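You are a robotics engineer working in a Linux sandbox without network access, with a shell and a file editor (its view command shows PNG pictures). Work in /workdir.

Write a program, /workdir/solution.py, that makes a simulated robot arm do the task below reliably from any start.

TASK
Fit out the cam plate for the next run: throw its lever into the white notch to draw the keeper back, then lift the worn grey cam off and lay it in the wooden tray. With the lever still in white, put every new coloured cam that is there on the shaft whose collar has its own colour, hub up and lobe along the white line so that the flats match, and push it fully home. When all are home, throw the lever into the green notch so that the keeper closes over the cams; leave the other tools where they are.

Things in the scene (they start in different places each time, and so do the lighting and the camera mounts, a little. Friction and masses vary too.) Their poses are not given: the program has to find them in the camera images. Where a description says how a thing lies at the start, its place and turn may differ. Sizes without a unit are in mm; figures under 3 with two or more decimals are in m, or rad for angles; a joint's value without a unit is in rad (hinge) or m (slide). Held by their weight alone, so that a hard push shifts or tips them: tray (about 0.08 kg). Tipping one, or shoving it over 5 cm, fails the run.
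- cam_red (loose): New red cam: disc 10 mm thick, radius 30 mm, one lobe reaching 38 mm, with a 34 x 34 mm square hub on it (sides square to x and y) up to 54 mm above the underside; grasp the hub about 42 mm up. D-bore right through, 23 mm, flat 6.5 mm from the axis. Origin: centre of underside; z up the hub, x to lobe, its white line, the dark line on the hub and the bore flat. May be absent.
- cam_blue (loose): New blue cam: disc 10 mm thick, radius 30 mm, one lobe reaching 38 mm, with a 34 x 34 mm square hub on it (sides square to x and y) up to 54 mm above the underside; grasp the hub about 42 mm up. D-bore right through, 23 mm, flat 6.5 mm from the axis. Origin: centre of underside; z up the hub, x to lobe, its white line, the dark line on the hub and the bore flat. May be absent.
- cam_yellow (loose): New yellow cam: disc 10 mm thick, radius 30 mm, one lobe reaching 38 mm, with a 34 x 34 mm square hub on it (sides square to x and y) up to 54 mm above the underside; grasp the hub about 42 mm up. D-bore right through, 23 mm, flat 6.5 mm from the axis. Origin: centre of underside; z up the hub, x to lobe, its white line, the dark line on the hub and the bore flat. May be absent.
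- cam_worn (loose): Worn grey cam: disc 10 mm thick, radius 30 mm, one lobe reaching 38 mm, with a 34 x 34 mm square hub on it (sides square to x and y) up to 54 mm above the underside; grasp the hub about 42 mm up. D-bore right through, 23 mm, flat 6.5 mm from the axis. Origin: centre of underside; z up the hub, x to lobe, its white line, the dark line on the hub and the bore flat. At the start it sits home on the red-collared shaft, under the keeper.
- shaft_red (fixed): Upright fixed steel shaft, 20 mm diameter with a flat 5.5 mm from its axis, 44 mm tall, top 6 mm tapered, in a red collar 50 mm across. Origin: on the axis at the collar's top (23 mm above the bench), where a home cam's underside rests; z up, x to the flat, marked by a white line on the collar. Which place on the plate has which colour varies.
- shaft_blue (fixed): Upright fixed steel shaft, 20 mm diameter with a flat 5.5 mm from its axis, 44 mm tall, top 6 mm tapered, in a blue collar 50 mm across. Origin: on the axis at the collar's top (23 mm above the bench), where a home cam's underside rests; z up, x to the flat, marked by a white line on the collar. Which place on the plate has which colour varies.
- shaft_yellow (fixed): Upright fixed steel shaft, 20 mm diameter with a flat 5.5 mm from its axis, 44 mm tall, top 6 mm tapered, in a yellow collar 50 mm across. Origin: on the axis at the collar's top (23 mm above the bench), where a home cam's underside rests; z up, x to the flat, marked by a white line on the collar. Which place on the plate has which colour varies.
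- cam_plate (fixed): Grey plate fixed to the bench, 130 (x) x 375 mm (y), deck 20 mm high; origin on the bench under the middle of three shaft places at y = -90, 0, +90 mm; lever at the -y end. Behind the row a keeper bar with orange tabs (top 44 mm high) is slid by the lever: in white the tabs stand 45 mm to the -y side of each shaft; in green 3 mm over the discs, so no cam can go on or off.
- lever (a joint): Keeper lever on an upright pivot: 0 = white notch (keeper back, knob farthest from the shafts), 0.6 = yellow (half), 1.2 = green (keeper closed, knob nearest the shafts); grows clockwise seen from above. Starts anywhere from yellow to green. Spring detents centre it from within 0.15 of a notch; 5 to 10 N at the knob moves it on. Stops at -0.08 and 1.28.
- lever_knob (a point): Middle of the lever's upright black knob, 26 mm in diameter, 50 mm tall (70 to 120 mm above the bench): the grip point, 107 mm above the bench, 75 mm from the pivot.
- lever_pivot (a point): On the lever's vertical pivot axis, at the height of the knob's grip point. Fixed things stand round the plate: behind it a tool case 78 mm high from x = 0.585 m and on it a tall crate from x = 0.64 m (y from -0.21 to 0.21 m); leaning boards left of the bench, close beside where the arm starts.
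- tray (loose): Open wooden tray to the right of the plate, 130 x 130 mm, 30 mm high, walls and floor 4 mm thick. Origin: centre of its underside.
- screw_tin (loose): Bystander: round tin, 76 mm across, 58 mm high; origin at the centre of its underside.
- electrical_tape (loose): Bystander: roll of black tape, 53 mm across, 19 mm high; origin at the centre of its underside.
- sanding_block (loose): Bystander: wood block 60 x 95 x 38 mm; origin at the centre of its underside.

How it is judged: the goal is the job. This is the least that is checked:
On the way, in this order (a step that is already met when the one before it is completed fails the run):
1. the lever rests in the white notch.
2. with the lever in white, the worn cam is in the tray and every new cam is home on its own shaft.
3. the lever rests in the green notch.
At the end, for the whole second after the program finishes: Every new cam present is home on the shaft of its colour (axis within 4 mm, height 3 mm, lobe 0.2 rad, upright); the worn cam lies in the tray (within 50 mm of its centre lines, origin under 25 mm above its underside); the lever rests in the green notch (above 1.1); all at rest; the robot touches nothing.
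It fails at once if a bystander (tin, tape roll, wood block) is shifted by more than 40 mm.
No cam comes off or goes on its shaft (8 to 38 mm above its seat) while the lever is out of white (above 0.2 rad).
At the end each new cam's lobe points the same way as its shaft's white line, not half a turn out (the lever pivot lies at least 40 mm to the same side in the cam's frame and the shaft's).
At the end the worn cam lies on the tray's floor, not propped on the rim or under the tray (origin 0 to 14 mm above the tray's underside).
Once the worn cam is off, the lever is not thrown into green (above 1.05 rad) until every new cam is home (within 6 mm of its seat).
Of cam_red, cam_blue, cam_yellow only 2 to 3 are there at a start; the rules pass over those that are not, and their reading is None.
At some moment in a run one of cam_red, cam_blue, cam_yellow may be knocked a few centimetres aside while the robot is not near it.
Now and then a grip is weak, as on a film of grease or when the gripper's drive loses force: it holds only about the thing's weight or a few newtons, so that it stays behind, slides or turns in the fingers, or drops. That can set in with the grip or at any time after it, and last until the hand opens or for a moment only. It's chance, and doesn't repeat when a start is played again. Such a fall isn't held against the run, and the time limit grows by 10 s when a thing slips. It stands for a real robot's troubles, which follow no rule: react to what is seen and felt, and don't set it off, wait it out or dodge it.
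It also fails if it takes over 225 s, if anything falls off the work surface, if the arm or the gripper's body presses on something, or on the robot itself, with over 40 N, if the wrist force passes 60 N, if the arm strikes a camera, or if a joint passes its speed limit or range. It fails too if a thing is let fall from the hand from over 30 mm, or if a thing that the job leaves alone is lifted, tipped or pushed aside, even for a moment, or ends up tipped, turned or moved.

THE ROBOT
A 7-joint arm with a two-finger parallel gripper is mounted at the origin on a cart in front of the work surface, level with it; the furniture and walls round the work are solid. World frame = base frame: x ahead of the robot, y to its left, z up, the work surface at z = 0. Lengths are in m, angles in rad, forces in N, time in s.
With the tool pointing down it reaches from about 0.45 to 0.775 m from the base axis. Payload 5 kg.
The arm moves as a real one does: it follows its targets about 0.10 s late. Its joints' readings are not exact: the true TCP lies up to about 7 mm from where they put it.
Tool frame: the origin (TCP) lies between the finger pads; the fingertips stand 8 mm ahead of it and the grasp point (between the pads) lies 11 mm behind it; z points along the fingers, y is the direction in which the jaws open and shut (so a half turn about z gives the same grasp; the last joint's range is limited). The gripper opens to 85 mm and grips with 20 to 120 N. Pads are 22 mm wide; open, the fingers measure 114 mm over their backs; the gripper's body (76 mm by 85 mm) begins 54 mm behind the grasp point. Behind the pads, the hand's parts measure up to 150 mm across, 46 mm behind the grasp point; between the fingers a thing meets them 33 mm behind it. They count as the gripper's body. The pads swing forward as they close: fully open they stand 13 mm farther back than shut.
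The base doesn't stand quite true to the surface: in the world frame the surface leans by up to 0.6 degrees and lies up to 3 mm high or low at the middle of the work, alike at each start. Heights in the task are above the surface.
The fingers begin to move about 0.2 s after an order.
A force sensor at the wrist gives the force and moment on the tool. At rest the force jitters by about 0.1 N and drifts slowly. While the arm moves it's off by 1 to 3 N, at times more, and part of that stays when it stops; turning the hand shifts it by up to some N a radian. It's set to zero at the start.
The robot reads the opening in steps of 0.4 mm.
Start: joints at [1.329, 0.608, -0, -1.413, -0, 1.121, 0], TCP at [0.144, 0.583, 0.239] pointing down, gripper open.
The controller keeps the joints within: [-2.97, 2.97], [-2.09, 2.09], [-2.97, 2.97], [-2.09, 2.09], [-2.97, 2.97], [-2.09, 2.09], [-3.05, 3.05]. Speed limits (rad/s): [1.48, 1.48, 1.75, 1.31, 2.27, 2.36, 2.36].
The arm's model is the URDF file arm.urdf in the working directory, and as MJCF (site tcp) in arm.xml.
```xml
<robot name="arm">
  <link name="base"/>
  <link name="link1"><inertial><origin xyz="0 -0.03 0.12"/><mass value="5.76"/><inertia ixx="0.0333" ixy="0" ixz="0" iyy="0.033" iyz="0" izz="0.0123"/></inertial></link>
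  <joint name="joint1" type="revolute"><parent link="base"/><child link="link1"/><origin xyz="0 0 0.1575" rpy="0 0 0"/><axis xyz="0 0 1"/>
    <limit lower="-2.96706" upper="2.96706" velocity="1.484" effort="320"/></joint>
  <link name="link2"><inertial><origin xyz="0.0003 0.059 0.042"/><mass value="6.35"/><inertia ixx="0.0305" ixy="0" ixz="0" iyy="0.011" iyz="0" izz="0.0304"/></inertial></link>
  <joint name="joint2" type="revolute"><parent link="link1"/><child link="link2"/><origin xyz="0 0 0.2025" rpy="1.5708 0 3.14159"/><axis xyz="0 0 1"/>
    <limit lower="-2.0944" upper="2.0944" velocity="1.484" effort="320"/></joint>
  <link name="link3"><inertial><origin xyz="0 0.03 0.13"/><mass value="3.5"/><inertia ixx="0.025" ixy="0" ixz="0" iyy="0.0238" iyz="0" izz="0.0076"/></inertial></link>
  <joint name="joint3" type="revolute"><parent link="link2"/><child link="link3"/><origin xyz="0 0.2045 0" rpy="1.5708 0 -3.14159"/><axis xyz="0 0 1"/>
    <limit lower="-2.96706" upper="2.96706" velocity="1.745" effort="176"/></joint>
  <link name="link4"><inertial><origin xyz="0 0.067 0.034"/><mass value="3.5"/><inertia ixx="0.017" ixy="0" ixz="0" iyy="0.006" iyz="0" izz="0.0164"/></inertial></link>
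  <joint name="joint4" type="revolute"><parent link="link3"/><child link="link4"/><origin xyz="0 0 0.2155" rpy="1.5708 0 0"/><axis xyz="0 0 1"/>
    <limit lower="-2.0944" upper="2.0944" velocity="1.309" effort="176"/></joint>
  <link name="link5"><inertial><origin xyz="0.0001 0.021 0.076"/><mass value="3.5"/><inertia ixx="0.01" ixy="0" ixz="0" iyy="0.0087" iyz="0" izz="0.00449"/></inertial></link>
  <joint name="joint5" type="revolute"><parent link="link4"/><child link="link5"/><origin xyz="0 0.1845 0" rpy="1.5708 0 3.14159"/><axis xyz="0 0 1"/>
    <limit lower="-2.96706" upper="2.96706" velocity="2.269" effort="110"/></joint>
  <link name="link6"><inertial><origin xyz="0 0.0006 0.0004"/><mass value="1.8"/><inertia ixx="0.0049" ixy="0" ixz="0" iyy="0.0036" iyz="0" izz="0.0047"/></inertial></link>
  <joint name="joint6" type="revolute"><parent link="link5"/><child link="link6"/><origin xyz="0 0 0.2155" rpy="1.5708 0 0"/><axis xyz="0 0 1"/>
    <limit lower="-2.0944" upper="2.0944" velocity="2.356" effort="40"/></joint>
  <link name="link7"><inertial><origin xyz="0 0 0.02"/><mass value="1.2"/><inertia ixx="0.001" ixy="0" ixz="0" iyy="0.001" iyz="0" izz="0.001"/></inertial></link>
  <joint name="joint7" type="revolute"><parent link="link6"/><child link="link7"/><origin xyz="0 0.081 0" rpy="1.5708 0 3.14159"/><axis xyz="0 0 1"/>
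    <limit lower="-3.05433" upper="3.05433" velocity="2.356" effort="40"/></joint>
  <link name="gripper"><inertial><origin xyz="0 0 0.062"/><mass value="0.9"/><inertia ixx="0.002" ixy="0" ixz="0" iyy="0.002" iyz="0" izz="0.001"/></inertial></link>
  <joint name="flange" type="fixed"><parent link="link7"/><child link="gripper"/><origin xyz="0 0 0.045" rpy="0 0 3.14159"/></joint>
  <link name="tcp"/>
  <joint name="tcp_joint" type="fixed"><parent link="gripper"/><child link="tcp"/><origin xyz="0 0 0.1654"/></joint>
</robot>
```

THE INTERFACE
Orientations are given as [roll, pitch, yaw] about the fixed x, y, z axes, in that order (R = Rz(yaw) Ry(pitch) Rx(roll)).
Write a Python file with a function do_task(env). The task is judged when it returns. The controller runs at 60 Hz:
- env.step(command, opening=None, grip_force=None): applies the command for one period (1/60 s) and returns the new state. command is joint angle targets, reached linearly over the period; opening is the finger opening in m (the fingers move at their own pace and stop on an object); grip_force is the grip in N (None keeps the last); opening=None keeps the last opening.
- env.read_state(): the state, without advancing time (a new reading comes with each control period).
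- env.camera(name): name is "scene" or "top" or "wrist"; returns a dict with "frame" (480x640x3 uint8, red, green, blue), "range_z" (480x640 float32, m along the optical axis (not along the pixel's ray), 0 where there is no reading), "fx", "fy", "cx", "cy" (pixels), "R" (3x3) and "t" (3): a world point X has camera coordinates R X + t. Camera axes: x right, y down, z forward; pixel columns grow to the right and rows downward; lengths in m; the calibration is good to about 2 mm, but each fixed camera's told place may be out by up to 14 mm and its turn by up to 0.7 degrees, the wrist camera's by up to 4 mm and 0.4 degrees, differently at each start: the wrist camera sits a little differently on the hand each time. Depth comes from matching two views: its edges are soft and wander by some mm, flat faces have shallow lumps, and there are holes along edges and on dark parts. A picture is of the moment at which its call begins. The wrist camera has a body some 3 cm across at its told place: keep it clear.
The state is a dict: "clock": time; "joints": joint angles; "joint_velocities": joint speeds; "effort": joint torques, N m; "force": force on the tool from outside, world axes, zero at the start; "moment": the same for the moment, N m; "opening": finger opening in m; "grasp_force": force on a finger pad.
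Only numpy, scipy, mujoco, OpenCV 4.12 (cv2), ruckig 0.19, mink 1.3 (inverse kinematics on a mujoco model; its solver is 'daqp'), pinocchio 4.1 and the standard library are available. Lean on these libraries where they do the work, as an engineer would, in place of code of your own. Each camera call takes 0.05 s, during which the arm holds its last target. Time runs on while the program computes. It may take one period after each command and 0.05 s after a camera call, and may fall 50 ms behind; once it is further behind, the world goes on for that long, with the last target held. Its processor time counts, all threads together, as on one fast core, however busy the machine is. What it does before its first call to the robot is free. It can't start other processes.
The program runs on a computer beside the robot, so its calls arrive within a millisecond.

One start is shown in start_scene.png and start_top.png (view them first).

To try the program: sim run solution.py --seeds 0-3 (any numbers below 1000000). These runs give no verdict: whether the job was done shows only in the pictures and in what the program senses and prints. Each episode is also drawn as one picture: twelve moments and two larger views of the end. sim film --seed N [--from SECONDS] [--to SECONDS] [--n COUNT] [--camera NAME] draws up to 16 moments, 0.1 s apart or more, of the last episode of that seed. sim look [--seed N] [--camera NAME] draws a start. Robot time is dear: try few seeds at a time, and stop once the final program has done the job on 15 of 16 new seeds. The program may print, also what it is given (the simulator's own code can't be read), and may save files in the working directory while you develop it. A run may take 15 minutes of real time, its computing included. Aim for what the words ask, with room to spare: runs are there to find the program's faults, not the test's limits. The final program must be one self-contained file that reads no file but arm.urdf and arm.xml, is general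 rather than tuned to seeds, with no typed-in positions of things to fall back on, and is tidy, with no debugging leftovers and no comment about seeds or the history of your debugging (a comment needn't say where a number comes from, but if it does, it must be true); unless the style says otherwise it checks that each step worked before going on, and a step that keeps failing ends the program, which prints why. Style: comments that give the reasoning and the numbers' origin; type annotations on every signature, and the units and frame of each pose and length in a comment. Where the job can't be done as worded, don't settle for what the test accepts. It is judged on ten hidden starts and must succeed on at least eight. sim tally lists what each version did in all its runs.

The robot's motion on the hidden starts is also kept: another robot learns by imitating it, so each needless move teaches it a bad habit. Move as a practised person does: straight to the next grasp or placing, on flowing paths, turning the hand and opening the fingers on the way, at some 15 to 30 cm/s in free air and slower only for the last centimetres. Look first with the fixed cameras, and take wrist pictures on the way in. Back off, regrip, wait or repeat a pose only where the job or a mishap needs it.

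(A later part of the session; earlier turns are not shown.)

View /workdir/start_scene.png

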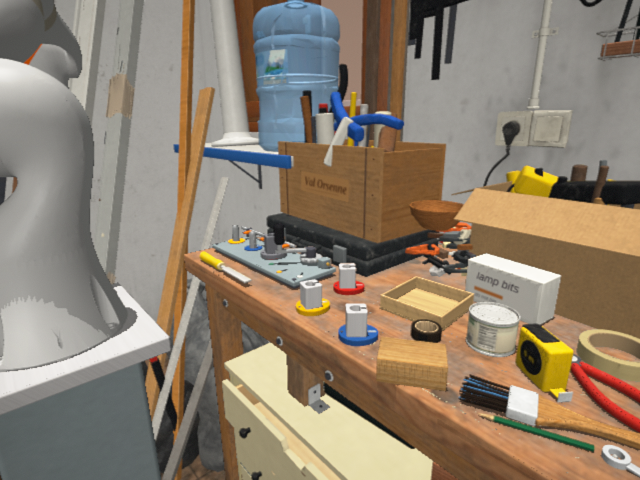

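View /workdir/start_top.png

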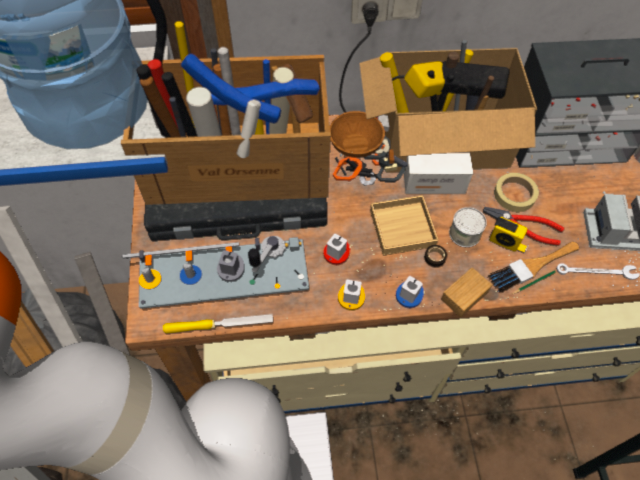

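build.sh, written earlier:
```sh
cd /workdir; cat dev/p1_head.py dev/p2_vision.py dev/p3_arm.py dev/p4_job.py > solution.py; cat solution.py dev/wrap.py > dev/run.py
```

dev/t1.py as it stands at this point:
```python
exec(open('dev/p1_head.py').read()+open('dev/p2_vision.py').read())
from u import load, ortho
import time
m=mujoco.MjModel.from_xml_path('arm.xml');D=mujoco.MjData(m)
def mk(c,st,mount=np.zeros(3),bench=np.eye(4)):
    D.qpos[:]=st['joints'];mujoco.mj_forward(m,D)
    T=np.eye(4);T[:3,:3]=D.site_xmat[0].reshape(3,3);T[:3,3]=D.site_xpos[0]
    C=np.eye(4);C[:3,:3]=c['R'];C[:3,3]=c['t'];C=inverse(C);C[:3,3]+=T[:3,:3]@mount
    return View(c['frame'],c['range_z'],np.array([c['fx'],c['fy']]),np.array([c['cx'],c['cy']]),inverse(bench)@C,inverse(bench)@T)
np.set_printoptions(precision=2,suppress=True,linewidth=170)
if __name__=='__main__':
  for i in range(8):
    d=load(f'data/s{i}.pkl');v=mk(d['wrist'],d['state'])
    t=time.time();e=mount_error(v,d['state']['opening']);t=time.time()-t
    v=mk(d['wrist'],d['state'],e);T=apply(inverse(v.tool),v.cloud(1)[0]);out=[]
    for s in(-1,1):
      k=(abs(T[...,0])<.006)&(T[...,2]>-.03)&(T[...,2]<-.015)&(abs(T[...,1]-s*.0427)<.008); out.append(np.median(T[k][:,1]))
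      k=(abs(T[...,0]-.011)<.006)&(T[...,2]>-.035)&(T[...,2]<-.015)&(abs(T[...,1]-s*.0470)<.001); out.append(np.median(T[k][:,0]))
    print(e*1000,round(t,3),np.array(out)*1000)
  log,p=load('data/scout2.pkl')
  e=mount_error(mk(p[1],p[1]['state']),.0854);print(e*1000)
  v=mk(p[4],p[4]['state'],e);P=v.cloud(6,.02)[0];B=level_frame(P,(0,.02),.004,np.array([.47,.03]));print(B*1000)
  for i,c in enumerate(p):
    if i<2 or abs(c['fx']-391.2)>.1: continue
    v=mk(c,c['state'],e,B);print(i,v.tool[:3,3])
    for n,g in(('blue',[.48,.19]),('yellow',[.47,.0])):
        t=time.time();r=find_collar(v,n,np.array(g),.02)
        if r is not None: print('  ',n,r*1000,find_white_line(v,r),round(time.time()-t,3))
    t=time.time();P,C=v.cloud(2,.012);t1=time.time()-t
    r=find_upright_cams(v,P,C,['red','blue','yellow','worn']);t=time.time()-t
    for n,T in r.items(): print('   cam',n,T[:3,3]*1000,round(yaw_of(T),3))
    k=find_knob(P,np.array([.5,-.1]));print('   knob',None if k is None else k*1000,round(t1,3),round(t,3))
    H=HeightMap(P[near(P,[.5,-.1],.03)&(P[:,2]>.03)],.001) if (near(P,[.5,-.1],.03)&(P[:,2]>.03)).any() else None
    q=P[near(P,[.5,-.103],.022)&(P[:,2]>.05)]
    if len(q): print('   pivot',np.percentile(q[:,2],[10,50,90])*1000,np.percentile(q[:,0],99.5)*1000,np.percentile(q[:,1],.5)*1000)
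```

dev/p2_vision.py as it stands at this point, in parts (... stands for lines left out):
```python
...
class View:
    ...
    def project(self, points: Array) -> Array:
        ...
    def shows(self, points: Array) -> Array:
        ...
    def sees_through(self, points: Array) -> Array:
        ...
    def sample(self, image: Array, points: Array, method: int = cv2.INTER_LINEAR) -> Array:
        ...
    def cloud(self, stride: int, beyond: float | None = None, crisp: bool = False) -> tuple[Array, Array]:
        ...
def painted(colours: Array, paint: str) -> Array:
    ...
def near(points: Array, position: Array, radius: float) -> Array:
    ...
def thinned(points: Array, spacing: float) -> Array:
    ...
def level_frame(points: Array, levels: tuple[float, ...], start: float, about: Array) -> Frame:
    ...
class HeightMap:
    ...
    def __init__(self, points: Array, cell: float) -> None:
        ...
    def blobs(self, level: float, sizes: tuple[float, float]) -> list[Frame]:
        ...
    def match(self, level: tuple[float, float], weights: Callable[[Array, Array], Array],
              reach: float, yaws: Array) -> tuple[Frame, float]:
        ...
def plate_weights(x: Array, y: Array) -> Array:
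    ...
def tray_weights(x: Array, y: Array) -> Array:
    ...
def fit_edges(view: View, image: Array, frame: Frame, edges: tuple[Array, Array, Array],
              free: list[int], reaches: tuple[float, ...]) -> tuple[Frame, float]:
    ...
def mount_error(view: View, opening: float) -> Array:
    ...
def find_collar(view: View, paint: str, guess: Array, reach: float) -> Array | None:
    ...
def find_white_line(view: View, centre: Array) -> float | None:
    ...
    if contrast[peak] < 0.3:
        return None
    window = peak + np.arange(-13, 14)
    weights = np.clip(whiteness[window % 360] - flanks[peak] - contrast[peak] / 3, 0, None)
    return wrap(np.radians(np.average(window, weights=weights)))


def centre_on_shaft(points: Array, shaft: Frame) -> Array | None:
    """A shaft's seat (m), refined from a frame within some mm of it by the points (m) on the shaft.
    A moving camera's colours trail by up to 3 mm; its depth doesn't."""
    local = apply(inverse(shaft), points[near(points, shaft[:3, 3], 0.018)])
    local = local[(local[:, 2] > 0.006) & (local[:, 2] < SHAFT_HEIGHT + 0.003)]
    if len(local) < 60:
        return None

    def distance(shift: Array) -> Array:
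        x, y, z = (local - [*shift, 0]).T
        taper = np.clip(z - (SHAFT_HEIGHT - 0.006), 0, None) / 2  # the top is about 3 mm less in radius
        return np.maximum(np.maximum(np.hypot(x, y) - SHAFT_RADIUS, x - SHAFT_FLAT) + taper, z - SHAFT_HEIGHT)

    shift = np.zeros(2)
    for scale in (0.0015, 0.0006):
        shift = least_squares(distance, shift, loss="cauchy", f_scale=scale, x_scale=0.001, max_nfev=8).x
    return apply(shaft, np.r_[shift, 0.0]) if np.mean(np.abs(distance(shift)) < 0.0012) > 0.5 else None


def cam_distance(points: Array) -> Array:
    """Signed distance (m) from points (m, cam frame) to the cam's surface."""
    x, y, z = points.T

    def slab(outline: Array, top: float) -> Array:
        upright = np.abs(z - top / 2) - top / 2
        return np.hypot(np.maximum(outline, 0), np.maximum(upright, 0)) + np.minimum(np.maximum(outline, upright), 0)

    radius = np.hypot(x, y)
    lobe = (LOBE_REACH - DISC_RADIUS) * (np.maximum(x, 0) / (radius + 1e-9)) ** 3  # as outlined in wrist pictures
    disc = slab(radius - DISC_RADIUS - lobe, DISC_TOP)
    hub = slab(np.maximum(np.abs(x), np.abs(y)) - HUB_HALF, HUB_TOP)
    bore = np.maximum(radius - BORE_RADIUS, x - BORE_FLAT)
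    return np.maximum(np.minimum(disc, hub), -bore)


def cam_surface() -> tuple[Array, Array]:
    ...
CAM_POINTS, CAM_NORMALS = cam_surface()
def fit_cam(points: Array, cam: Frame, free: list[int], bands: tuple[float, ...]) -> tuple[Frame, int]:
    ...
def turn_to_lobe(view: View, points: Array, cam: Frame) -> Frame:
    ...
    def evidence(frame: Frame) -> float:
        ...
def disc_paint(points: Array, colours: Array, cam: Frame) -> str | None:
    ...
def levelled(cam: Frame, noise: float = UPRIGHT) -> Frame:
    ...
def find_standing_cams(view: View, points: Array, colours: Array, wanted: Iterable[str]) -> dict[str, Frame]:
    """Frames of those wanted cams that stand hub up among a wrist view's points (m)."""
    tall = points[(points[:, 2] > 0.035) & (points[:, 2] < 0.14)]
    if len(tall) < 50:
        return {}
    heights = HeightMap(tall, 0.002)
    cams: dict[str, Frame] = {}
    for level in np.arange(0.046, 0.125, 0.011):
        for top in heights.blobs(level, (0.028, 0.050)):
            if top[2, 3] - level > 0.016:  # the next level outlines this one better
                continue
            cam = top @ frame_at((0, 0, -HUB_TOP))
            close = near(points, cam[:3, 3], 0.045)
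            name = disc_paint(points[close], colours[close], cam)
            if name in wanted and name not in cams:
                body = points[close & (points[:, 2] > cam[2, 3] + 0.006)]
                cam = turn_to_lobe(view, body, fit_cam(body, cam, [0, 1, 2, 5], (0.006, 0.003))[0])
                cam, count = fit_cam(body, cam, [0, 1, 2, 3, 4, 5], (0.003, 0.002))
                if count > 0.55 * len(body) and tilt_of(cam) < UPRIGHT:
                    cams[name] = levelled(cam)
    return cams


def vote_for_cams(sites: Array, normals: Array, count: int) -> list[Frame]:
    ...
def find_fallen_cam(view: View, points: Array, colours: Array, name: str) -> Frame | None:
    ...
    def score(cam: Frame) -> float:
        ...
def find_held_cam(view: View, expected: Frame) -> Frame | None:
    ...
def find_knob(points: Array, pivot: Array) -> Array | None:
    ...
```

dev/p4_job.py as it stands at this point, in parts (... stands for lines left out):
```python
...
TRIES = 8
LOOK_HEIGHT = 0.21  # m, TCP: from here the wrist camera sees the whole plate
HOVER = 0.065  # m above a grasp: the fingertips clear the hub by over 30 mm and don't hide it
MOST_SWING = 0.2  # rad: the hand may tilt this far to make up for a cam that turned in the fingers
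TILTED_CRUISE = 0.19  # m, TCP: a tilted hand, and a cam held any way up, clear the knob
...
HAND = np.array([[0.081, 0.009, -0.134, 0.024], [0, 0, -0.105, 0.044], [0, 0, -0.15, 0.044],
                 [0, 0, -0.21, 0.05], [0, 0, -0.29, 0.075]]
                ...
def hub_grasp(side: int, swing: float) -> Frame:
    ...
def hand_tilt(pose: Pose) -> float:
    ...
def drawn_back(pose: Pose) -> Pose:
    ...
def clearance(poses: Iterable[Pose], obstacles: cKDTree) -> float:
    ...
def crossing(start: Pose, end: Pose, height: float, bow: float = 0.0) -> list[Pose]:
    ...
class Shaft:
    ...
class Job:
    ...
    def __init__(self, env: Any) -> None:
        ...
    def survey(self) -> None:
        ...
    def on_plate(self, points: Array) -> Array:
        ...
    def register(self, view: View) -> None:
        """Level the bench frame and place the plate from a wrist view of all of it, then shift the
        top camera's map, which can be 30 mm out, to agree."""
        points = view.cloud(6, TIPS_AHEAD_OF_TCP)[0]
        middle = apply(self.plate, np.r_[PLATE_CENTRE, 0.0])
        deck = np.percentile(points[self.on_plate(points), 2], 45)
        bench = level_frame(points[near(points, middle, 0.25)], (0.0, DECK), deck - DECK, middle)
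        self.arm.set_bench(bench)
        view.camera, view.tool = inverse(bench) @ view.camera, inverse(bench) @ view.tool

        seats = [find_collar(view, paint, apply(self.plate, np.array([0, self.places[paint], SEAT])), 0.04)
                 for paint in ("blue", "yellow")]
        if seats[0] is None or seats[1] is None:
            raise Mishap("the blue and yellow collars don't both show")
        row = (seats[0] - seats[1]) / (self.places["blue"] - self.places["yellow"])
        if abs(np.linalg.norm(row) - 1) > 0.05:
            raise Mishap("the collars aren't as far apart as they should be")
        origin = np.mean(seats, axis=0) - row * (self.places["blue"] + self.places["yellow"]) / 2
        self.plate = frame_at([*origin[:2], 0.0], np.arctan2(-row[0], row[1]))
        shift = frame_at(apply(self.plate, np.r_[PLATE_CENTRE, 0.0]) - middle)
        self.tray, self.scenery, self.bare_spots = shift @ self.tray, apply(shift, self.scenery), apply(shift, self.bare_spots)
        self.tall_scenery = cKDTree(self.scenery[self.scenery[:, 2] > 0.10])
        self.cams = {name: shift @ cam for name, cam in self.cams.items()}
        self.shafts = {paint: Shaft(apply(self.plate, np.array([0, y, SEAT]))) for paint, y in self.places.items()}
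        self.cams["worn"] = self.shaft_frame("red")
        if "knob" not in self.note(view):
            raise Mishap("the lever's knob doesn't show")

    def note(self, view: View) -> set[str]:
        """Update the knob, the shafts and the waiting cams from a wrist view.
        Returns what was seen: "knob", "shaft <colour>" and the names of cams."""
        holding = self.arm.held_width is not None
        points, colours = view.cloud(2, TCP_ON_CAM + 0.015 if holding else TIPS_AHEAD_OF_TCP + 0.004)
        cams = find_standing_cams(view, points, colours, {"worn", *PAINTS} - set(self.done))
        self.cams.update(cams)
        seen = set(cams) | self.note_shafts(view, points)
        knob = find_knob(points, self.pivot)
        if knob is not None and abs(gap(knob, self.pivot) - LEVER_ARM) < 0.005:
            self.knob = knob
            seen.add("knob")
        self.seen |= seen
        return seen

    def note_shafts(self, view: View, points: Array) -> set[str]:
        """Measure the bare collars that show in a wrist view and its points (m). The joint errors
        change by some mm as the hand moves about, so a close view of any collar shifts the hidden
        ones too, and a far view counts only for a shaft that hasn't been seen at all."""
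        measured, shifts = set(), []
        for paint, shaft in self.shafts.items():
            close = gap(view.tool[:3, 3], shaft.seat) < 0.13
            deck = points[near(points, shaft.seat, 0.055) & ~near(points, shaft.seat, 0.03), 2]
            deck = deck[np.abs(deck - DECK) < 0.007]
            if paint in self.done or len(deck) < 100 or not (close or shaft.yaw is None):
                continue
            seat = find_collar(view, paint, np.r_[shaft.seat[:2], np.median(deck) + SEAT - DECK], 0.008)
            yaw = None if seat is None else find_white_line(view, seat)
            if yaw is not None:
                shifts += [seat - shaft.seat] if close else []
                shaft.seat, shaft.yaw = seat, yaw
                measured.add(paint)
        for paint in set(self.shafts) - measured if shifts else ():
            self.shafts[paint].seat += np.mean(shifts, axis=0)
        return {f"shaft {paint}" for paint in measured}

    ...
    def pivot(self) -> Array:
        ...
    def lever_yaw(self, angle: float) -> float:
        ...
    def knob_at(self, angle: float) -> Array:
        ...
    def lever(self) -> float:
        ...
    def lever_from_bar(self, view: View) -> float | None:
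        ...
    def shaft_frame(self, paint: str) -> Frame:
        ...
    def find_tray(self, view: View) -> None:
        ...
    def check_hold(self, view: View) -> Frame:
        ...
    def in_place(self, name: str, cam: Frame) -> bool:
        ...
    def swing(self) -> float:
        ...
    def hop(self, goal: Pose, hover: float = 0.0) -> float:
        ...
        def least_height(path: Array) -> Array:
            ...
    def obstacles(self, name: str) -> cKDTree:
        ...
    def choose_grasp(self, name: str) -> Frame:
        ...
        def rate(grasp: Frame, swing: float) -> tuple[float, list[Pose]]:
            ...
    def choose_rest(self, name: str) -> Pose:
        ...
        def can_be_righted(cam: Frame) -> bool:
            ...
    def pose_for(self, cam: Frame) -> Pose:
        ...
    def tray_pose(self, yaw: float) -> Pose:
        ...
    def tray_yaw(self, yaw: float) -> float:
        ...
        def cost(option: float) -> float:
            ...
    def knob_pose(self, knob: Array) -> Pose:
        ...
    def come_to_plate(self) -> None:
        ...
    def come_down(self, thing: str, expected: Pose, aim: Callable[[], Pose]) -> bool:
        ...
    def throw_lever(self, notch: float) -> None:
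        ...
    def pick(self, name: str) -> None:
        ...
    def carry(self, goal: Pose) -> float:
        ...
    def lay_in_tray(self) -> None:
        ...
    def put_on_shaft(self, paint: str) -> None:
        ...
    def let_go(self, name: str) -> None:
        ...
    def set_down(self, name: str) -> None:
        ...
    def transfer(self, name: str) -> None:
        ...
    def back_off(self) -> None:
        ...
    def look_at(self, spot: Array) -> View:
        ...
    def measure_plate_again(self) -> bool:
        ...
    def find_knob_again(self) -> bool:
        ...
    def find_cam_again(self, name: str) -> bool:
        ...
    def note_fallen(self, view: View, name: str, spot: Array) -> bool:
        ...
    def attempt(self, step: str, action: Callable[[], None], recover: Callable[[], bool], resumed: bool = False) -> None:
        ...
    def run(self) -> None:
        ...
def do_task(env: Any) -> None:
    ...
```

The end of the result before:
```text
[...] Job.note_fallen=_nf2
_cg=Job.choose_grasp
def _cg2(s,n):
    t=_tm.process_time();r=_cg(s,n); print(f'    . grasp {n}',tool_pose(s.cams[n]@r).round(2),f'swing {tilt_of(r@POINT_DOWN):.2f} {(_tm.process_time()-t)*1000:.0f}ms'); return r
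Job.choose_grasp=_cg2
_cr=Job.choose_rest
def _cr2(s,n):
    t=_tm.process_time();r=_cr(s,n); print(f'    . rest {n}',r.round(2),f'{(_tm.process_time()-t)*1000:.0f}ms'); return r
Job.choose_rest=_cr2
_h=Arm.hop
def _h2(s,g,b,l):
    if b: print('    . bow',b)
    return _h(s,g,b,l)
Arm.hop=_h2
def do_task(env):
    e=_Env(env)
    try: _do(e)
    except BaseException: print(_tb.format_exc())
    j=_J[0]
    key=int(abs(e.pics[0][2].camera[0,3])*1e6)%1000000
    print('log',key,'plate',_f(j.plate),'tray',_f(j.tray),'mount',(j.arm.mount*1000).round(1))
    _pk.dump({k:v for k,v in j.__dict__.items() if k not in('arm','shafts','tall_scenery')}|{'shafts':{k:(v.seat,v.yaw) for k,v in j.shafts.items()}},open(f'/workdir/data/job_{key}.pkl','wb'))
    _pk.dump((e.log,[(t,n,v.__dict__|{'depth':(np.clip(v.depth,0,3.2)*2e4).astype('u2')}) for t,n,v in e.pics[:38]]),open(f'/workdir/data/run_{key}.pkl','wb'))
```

```bash
cd /workdir && cat dev/t12.py; ls -t data | head -50; python3 - <<'E'
import pickle,glob,numpy as np
for f in glob.glob('data/job_*.pkl'):
    j=pickle.load(open(f,'rb')); print(f,round(np.arctan2(j['plate'][1,0],j['plate'][0,0]),2),{k:None if v[1] is None else round(v[1],2) for k,v in j['shafts'].items()})
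E
```

```text
exec(open('dev/t8.py').read().split("if __name__")[0])
np.set_printoptions(precision=1)
for k in ('191022','184838','174274','158196'):
  j=job(k);log,p=load(f'data/run_{k}.pkl');T=np.array([l[2]['clock'] for l in log]);X=np.array([l[0][:3] for l in log]);print(k)
  for i,(t,n,d) in enumerate(p):
    if i<2: continue
    m=min(np.searchsorted(T,t-.01),len(T)-1);vel=(X[m-5]-X[m-7])*30
    v=View(**d);P,C=v.cloud(2,.046 if log[m][2]['opening']<.04 else .012)
    for n,sh in j.shafts.items():
        if sh.yaw is None or gap(v.tool[:3,3],sh.seat)>.14: continue
        deck=P[near(P,sh.seat,.055)&~near(P,sh.seat,.03),2];deck=deck[abs(deck-DECK)<.007]
        if len(deck)<100: continue
        c=find_collar(v,n,np.r_[sh.seat[:2],np.median(deck)+.003],.008)
        if c is None: continue
        t0=time.time();e=centre_on_shaft(P,frame_at(c,sh.yaw))
        print('  ',i,n.ljust(6),'vel',(vel*100).round(),'hand',(v.tool[:3,3]*1000).round(),'col',c[:2]*1000,'dep',None if e is None else (e[:2]*1000,(e-c)[:2]*1000),int((time.time()-t0)*1000))
run_191022.pkl
job_191022.pkl
run_184838.pkl
job_184838.pkl
run_174274.pkl
job_174274.pkl
run_169038.pkl
job_169038.pkl
run_188816.pkl
job_188816.pkl
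run_1.pkl
run_168343.pkl
job_168343.pkl
run_158196.pkl
job_158196.pkl
run_160654.pkl
run_187510.pkl
run_183250.pkl
run_164532.pkl
run_174955.pkl
scout2.pkl
s7.pkl
s6.pkl
s5.pkl
s4.pkl
s3.pkl
s2.pkl
s1.pkl
s0.pkl
data/job_184838.pkl 0.06 {'blue': np.float64(-0.65), 'yellow': np.float64(0.5), 'red': np.float64(0.72)}
data/job_188816.pkl 0.05 {'blue': np.float64(-0.33), 'yellow': np.float64(-0.07), 'red': np.float64(-0.14)}
data/job_169038.pkl -0.05 {'blue': np.float64(-0.41), 'yellow': np.float64(0.03), 'red': np.float64(0.47)}
data/job_174274.pkl -0.07 {'blue': np.float64(-0.32), 'yellow': np.float64(0.63), 'red': np.float64(0.48)}
data/job_168343.pkl 0.09 {'blue': np.float64(0.16), 'yellow': np.float64(0.02), 'red': np.float64(-0.05)}
data/job_191022.pkl -0.11 {'blue': np.float64(-0.08), 'yellow': np.float64(0.39), 'red': np.float64(-0.69)}
data/job_158196.pkl -0.1 {'blue': np.float64(-0.9), 'yellow': np.float64(-0.59), 'red': np.float64(0.28)}
```

```bash
cd /workdir && sh dev/build.sh && cat > dev/t13.py <<'E'
exec(open('dev/t8.py').read().split("if __name__")[0])
np.set_printoptions(precision=1)
def cs(points, shaft):
    local = apply(inverse(shaft), points[near(points, shaft[:3, 3], 0.018)])
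    local = local[(local[:, 2] > 0.006) & (local[:, 2] < SHAFT_HEIGHT + 0.003)]
    if len(local) < 60: return None
    def distance(m):
        x, y, z = (local - [m[0],m[1], 0]).T
        taper = np.clip(z - (SHAFT_HEIGHT - 0.006), 0, None) / 2
        a=m[2]/SHAFT_RADIUS
        return np.maximum(np.maximum(np.hypot(x, y) - SHAFT_RADIUS, x*np.cos(a)+y*np.sin(a) - SHAFT_FLAT) + taper, z - SHAFT_HEIGHT)
    m=np.zeros(3)
    for scale in (0.0015, 0.0006):
        m = least_squares(distance, m, loss="cauchy", f_scale=scale, x_scale=0.001, max_nfev=8).x
    return apply(shaft, np.r_[m[:2], 0.0]), yaw_of(shaft)+m[2]/SHAFT_RADIUS, np.mean(np.abs(distance(m)) < 0.0012)
for k in ('191022','184838','174274','158196','169038','188816','168343'):
  j=job(k);log,p=load(f'data/run_{k}.pkl');print(k)
  v=View(**p[2][2]);P,C=v.cloud(2,.012)
  for n in ('blue','yellow'):
        sh=j.shafts[n]
        c=find_collar(v,n,apply(j.plate,np.array([0,j.places[n],SEAT])),.02)
        e=centre_on_shaft(P,frame_at(c,sh.yaw)); t0=time.time(); f=cs(P,frame_at(c,yaw_of(j.plate)))
        print('  ',n.ljust(6),find_white_line(v,c),round(sh.yaw,2),'known',None if e is None else (e-c)[:2]*1000,'free',f and ((f[0]-c)[:2]*1000,round(f[1],2),round(f[2],2)),int((time.time()-t0)*1000))
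E
python3 dev/t13.py
```

```text
191022
   blue   None -0.08 known [0.1 4.5] free (array([-0. ,  4.5]), np.float64(0.02), np.float64(0.86)) 5
   yellow None 0.39 known [-0.8  3.5] free (array([-1. ,  3.5]), np.float64(0.49), np.float64(0.77)) 6
184838
   blue   -0.6419402520879665 -0.65 known [-0.8  1.2] free (array([-0.8,  1.2]), np.float64(-0.63), np.float64(0.82)) 8
   yellow 0.49616789144347617 0.5 known [0.1 1.2] free (array([0.2, 1.2]), np.float64(0.2), np.float64(0.85)) 6
174274
   blue   -0.32830280583445415 -0.32 known [-0.6  1. ] free (array([-0.6,  1. ]), np.float64(-0.38), np.float64(0.83)) 6
   yellow 0.6179277745995178 0.63 known [-0.4 -0.2] free (array([-0.4, -0.2]), np.float64(0.64), np.float64(0.8)) 5
158196
   blue   -0.8952429694608881 -0.9 known [-0.3  0. ] free (array([-0.2, -0. ]), np.float64(-0.74), np.float64(0.87)) 5
   yellow -0.6134220665470131 -0.59 known [ 0.6 -0.1] free (array([ 0.6, -0.1]), np.float64(-0.61), np.float64(0.83)) 5
169038
   blue   -0.4032442264293721 -0.41 known [0.1 0.5] free (array([0.1, 0.5]), np.float64(-0.42), np.float64(0.78)) 5
   yellow 0.028096903535585582 0.03 known [-0.   0.3] free (array([-0. ,  0.2]), np.float64(0.01), np.float64(0.85)) 5
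188816
   blue   -0.33189449420109085 -0.33 known [-0.9  1.5] free (array([-1. ,  1.6]), np.float64(-0.25), np.float64(0.89)) 5
   yellow -0.07889151832648089 -0.07 known [0. 1.] free (array([0., 1.]), np.float64(-0.04), np.float64(0.84)) 6
168343
   blue   0.15311881497817303 0.16 known [-0.3  0.3] free (array([-0.3,  0.3]), np.float64(0.17), np.float64(0.83)) 5
   yellow 0.017588109255930462 0.02 known [-0.6  0.6] free (array([-0.6,  0.6]), np.float64(-0.03), np.float64(0.79)) 5
```

```bash
cd /workdir && cat > /tmp/e.py <<'E'
def sub(f,a,b):
    s=open(f).read(); assert s.count(a)==1,(f,a,s.count(a)); open(f,'w').write(s.replace(a,b))
V='dev/p2_vision.py';J='dev/p4_job.py'
s=open(V).read()
i=s.index('def centre_on_shaft');k=s.index('def cam_distance')
s=s[:i]+'''def centre_on_shaft(points: Array, shaft: Frame) -> Array:
    """A shaft's seat (m), refined from a rough frame by the points (m) on the shaft, if they fit it.
    A moving camera's colours were seen to trail by up to 5 mm; its depth doesn't trail."""
    local = apply(inverse(shaft), points[near(points, shaft[:3, 3], 0.018)])
    local = local[(local[:, 2] > 0.006) & (local[:, 2] < SHAFT_HEIGHT + 0.003)]
    if len(local) < 60:
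        return shaft[:3, 3]

    def distance(motion: Array) -> Array:
        """From the points to a shaft moved by x, y and a turn, given as its arc at the surface (all m)."""
        x, y, z = apply(inverse(frame_at([*motion[:2], 0.0], motion[2] / SHAFT_RADIUS)), local).T
        taper = np.clip(z - (SHAFT_HEIGHT - 0.006), 0, None) / 2  # the top is about 3 mm less in radius
        return np.maximum(np.maximum(np.hypot(x, y) - SHAFT_RADIUS, x - SHAFT_FLAT) + taper, z - SHAFT_HEIGHT)

    motion = np.zeros(3)
    for scale in (0.0015, 0.0006):
        motion = least_squares(distance, motion, loss="cauchy", f_scale=scale, x_scale=0.001, max_nfev=8).x
    fits = np.mean(np.abs(distance(motion)) < 0.0012) > 0.5
    return apply(shaft, np.r_[motion[:2], 0.0] * fits)


'''+s[k:]
open(V,'w').write(s)
sub(V,'''                continue
            cam = top @ frame_at((0, 0, -HUB_TOP))
''','''                continue
            corners = view.project(apply(top, HUB_HALF * np.array([[1, 1, 0], [1, -1, 0], [-1, 1, 0], [-1, -1, 0]])))
            if np.any((corners < 0) | (corners > [640, 480])):  # a hub cut by the picture's edge may hide its line
                continue
            cam = top @ frame_at((0, 0, -HUB_TOP))
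''')
sub(J,'''        points = view.cloud(6, TIPS_AHEAD_OF_TCP)[0]
        middle = apply(self.plate, np.r_[PLATE_CENTRE, 0.0])
        deck = np.percentile(points[self.on_plate(points), 2], 45)
        bench = level_frame(points[near(points, middle, 0.25)], (0.0, DECK), deck - DECK, middle)
''','''        points = view.cloud(2, TIPS_AHEAD_OF_TCP)[0]
        middle, sparse = apply(self.plate, np.r_[PLATE_CENTRE, 0.0]), points[::9]
        deck = np.percentile(sparse[self.on_plate(sparse), 2], 45)
        bench = level_frame(sparse[near(sparse, middle, 0.25)], (0.0, DECK), deck - DECK, middle)
''')
sub(J,'''don't both show")
        row =''','''don't both show")
        points = apply(inverse(bench), points)
        seats = [centre_on_shaft(points, frame_at(seat, yaw_of(self.plate))) for seat in seats]
        row =''')
sub(J,"- LEVER_ARM) < 0.005:","- LEVER_ARM) < 0.008:")
sub(J,'''            if yaw is not None:
                shifts +=''','''            if yaw is not None:
                seat = centre_on_shaft(points, frame_at(seat, yaw))
                shifts +=''')
E
python3 /tmp/e.py && sh dev/build.sh && cat dev/t6.py | head -40; cat dev/plot.py
```

```bash
cd /workdir && time sim run dev/run.py --seeds 11-13 2>&1 | cut -c1-330
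```

```text
import sys,glob,time; sys.path.insert(0,'.')
from solution import *
from u import load
np.set_printoptions(precision=1,suppress=True,linewidth=170)
for f in glob.glob('data/run_*'):
  log,p=load(f);T=np.array([l[2]['clock'] for l in log]);print(f)
  for i,(t,n,d) in enumerate(p):
    op=log[min(np.searchsorted(T,t-.01),len(T)-1)][2]['opening'];v=View(**d)
    if .032<op<.035:
      t0=time.time();r=find_held_cam(v,inverse(frame_at((0,0,.031))@POINT_DOWN));print('  ',i,None if r is None else (r[:3,3]*1000,round(tilt_of(POINT_DOWN@r),3),round(yaw_of(r),2)),int((time.time()-t0)*1000),end=';')
    elif i>1:
      P,C=v.cloud(2,.012);print('  ',i,{k[0]:round(yaw_of(T),2) for k,T in find_standing_cams(v,P,C,['red','blue','yellow','worn']).items()},end=';')
  print()
import sys;from u import *
import mujoco
m=mujoco.MjModel.from_xml_path('arm.xml');D=mujoco.MjData(m)
def fk(q): D.qpos[:]=q;mujoco.mj_kinematics(m,D);R=D.site_xmat[0].reshape(3,3);return np.r_[D.site_xpos[0],np.arctan2(R[1,0],R[0,0])]
log,p=load(f'data/run_{sys.argv[1]}.pkl')
t=np.array([l[2]['clock'] for l in log]);X=np.array([fk(l[2]['joints']) for l in log]);v=np.linalg.norm(np.diff(X[:,:3],axis=0),axis=1)/np.diff(t)
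im=np.full((1150,1800,3),255,'u1');sx=1780/t[-1]
def pl(t,y,y0,s,c): cv2.polylines(im,[np.int32(np.c_[t*sx,y0-y*s])],False,c,1,cv2.LINE_AA);cv2.line(im,(0,y0),(1800,y0),(200,200,200))
pl(t[1:],v,250,700,(0,0,0));cv2.line(im,(0,40),(1800,40),(200,200,255));pl(t,X[:,2],450,800,(255,0,0));pl(t,X[:,3],560,50,(0,128,0));pl(t,np.array([np.linalg.norm(l[2]['force']) for l in log]),760,3,(0,0,255));pl(t,np.array([l[2]['opening'] for l in log]),760,1000,(128,128,0))
for k in range(0,int(t[-1]),2): cv2.putText(im,str(k),(int(k*sx),780),0,.4,(0,0,0))
for q in p: cv2.circle(im,(int(q[0]*sx),255),3,(0,0,255),-1)
cv2.polylines(im,[np.int32(np.c_[(0.62-X[:,1])*1500,1140-X[:,2]*1500])],False,(0,0,0),1,cv2.LINE_AA)
cv2.imwrite('pics/a.png',im)
```

```text
seed 11: ran (44.65 s, 0.2 s of it while the program computed)
  peaks (forces smoothed over 0.04 s; joint_speed as a share of its limit): {'wrist_N': 16.81, 'joint_speed': 0.67}
  printed:
      2.6 s  measure the plate: the blue and yellow collars don't both show
        . 3.6 #3 56ms knob 0.603 r73.9; shaft blue [462.9  12.   22.9] -0.080; shaft yellow [472.6 102.1  22.9] 0.375; worn [480.6 191.1  22.6] -0.714
      3.6 s  measure the plate: done
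        . 4.6 #4 57ms knob 0.587 r72.3; red [ 389.8 -205.7   -0.9] -0.124; shaft blue [462.5  11.3  21.3] -0.059; yellow [ 519.4 -243.5   -1.1] 0.463
        . bar -0.011788948238166674
      6.7 s  lever to white: done
        . grasp worn [ 0.48  0.19  0.05  0.86 -0.    0.  ] swing 0.00 15ms
        . 8.8 #6 36ms worn [481.1 192.5  23.4] -0.683
        . bow 0.045
        . 12.3 #7 held [ 0.6 -0.  31.3] at [ 536.7 -319.7  127.4] yaw -2.258 tilt 0.000
        . 12.3 #7 24ms blue [ 412.1 -374.2   -2.1] -0.541
        . 13.8 #8 held [ 0.5  0.3 31.3] at [ 560.4 -386.3    0.1] yaw -2.471 tilt 0.000
     14.0 s  worn cam: done
        . grasp yellow [ 0.52 -0.24  0.03  0.46 -0.    0.  ] swing 0.00 9ms
        . 16.1 #9 32ms yellow [ 518.8 -244.9   -3.1] 0.478
        . 18.8 #10 held [ 0.7 -0.1 31.3] at [480.7  44.  106.1] yaw 0.392 tilt 0.000
        . 18.8 #10 32ms shaft yellow [472.3 102.6  22.3] 0.397
        . 21.0 #11 held [ 0.5 -0.1 31.2] at [472.1 102.6  22.5] yaw 0.397 tilt 0.000
     21.3 s  yellow cam: done
        . grasp blue [ 0.41 -0.37  0.03 -0.54 -0.    0.  ] swing 0.00 8ms
        . 23.8 #12 28ms blue [ 411.4 -373.4   -3.1] -0.574
        . 26.6 #13 held [-0.1 -0.4 31.4] at [455.2 -44.2 135.1] yaw -0.135 tilt 0.000
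        . 26.6 #13 46ms knob -0.027 r73.8; red [ 390.4 -205.    -0.9] -0.088
        . 28.9 #14 held [-0.1 -0.1 31.2] at [462.7  12.3  21.7] yaw -0.059 tilt 0.000
     29.2 s  blue cam: done
        . grasp red [ 0.39 -0.21  0.03 -0.09 -0.    0.  ] swing 0.00 8ms
        . 31.0 #15 24ms red [ 388.9 -206.3   -2.5] -0.059
        . 34.3 #16 held [ 0.5  0.  31.3] at [469.7 136.4 133.7] yaw -0.100 tilt 0.000
        . 34.3 #16 24ms shaft red [480.9 192.5  23.3] -0.639
        . 37.0 #17 held [ 0.4 -0.3 31.2] at [481.1 192.8  23.4] yaw -0.639 tilt 0.000
     37.3 s  red cam: done
        . 39.9 #18 8ms knob -0.025 r73.3
        . bar 1.2208915836126604
     42.4 s  lever to green: done
    log 191022 plate [472.5 102.1   0. ] yaw -0.106 tilt 0.000 tray [ 572.7 -386.2   -3.1] yaw -0.131 tilt 0.000 mount [ 3.3 -1.  -1.2]
seed 12: ran (38.13 s, 0.19 s of it while the program computed)
  peaks (forces smoothed over 0.04 s; joint_speed as a share of its limit): {'wrist_N': 15.73, 'joint_speed': 0.69}
  printed:
        . 2.6 #2 55ms knob 0.592 r75.6; shaft blue [482.3 206.6  23. ] 0.005; shaft yellow [476.1 117.3  23. ] -0.138; worn [470.1  27.   23.2] -0.698
      2.6 s  measure the plate: done
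        . 3.4 #3 30ms knob 0.585 r77.0; worn [469.5  26.9  23. ] -0.685
        . bar 0.005093808234747255
      5.5 s  lever to white: done
        . grasp worn [ 0.47  0.03  0.05 -0.68 -0.    0.  ] swing 0.00 15ms
        . 7.2 #5 36ms worn [470.   27.1  23.3] -0.701
        . 10.1 #6 held [-0.4 -0.1 30.8] at [ 544.  -315.3  127.8] yaw -0.700 tilt 0.000
        . 10.1 #6 12ms 
        . 11.4 #7 held [-0.5  0.  30.7] at [ 557.  -385.6    6.2] yaw -0.700 tilt 0.000
     11.7 s  worn cam: done
        . grasp yellow [ 0.51 -0.26  0.03 -0.09 -0.    0.  ] swing 0.00 9ms
        . 12.8 #8 36ms yellow [ 507.6 -253.8    0.9] 0.480
        . grasp yellow [ 0.51 -0.25  0.03  0.48 -0.    0.  ] swing 0.00 11ms
        . 13.5 #9 32ms yellow [ 507.4 -254.     1. ] 0.482
        . bow 0.015
        . 16.3 #10 held [ 0.4 -0.  30.4] at [473.8  62.3 134.6] yaw -0.046 tilt 0.000
        . 16.3 #10 36ms shaft red [469.8  27.2  23.1] -0.689; shaft yellow [475.7 117.3  23. ] -0.144
        . 22.9 #11 held [ 0.2 -0.1 26.1] at [475.6 117.4  23.7] yaw -0.144 tilt 0.000
     23.1 s  yellow cam: done
        . grasp red [ 0.4  -0.28  0.03 -0.09 -0.    0.  ] swing 0.00 8ms
        . 25.2 #12 28ms red [ 465.7 -274.1    1.1] -0.724
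        . grasp red [ 0.47 -0.27  0.03 -0.72 -0.    0.  ] swing 0.00 8ms
        . 26.2 #13 24ms red [ 465.7 -273.8    1.2] -0.706
        . 28.7 #14 held [-0.1  0.2 30.6] at [469.  -29.6 135.5] yaw -0.692 tilt 0.000
        . 28.7 #14 15ms 
        . 30.8 #15 held [-0.2  0.3 30.7] at [469.7  27.1  23.6] yaw -0.689 tilt 0.000
     31.1 s  red cam: done
        . 33.3 #16 12ms knob -0.002 r76.2
        . bar 1.1776034829232764
     35.9 s  lever to green: done
    log 187123 plate [476.1 117.3   0. ] yaw -0.069 tilt 0.000 tray [ 569.1 -385.6    1.4] yaw 0.000 tilt 0.000 mount [-1.3  0.4  2.7]
seed 13: ran (44.54 s, 0.21 s of it while the program computed)
  peaks (forces smoothed over 0.04 s; joint_speed as a share of its limit): {'wrist_N': 18.41, 'joint_speed': 0.79}
  printed:
        . 2.7 #2 48ms knob 1.196 r76.3; shaft blue [475.9 100.8  23. ] 0.455; shaft yellow [480. 190.  23.] -0.190; worn [471.6  10.1  22.9] -0.876
      2.7 s  measure the plate: done
        . 3.5 #3 51ms knob 1.175 r74.0; worn [470.9   9.2  21.6] -0.844; yellow [ 419.9 -217.2   -0.5] 0.044
        . bar 0.005085944580775603
      6.1 s  lever to white: done
        . grasp worn [ 0.47  0.01  0.05  0.73 -0.    0.  ] swing 0.00 14ms
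        . 7.5 #5 65ms blue [ 506.2 -227.2   -1.3] -0.300; shaft blue [474.7 100.4  22.1] 0.461; worn [470.8  10.3  21.8] -0.850
        . bow 0.03
      8.8 s  worn cam: it slipped out of the fingers
        . 9.4 #6 44ms shaft blue [474.7 100.7  22.3] 0.462; worn [470.8   9.7  22.1] -0.852
        . grasp worn [ 0.47  0.01  0.05  0.72 -0.    0.  ] swing 0.00 16ms
        . 9.4 #7 66ms shaft blue [475.  100.6  22.3] 0.462; worn [470.5  10.2  22. ] -0.854
        . bow 0.03
        . 12.5 #8 held [ 0.2  0.3 31.3] at [ 528.7 -322.3  127.3] yaw -2.029 tilt 0.000
        . 12.5 #8 24ms red [ 425.9 -365.7   -1.8] 0.858
        . 14.0 #9 held [ 0.2  0.  31.2] at [ 558.9 -385.7    1.3] yaw -2.271 tilt 0.000
     14.2 s  worn cam: done
        . grasp blue [ 0.51 -0.23  0.03 -0.3  -0.    0.  ] swing 0.00 6ms
        . 16.0 #10 60ms blue [ 504.7 -229.2   -2.2] -0.323; red [ 425.9 -364.2   -1.2] 0.879; yellow [ 418.4 -217.9   -1.9] 0.035
        . 18.9 #11 held [-0.3  0.  31.2] at [479.9  45.  133.6] yaw 0.330 tilt 0.000
        . 18.9 #11 26ms shaft blue [475.6 100.2  22.4] 0.457
        . 21.1 #12 held [-0.5  0.  31. ] at [475.3 100.5  22.5] yaw 0.457 tilt 0.000
     21.3 s  blue cam: done
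        . grasp yellow [ 0.42 -0.22  0.03  0.04 -0.    0.  ] swing 0.00 9ms
        . 23.5 #13 50ms red [ 426.  -364.3   -0.7] 0.885; yellow [ 418.3 -217.8   -1.5] 0.039
        . 26.8 #14 held [-0.1 -0.2 31.1] at [471.1 131.5 134.2] yaw -0.157 tilt 0.000
        . 26.8 #14 31ms shaft red [471.1  11.1  22.7] -0.853; shaft yellow [479.8 190.8  23. ] -0.194
        . 28.9 #15 held [-0.1 -0.1 31.2] at [479.9 190.9  23. ] yaw -0.194 tilt 0.000
     29.2 s  yellow cam: done
        . grasp red [ 0.43 -0.36  0.03  0.88 -0.    0.  ] swing 0.00 8ms
        . 32.0 #16 31ms red [ 425.  -364.9   -1.7] 0.880
        . 34.8 #17 held [ 0.2 -0.1 31.1] at [464.4 -46.9 135.4] yaw -0.586 tilt 0.000
        . 34.8 #17 16ms knob -0.012 r76.6
        . 37.1 #18 held [ 0.2 -0.2 31.1] at [471.2  11.2  21.9] yaw -0.853 tilt 0.000
     37.4 s  red cam: done
        . 39.7 #19 12ms knob -0.018 r76.8
        . bar 1.1457889274747535
     42.3 s  lever to green: done
    log 163902 plate [475.9 100.8   0. ] yaw -0.046 tilt 0.000 tray [ 570.8 -386.    -2.2] yaw 0.000 tilt 0.000 mount [ 0.1 -1.8  1.8]
seed 11 drawn, picture: /workdir/pics/film_28_11.png
seed 12 drawn, picture: /workdir/pics/film_28_12.png
seed 13 drawn, picture: /workdir/pics/film_28_13.png
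3 run

real	1m35.368s
user	0m0.027s
sys	0m0.010s
```

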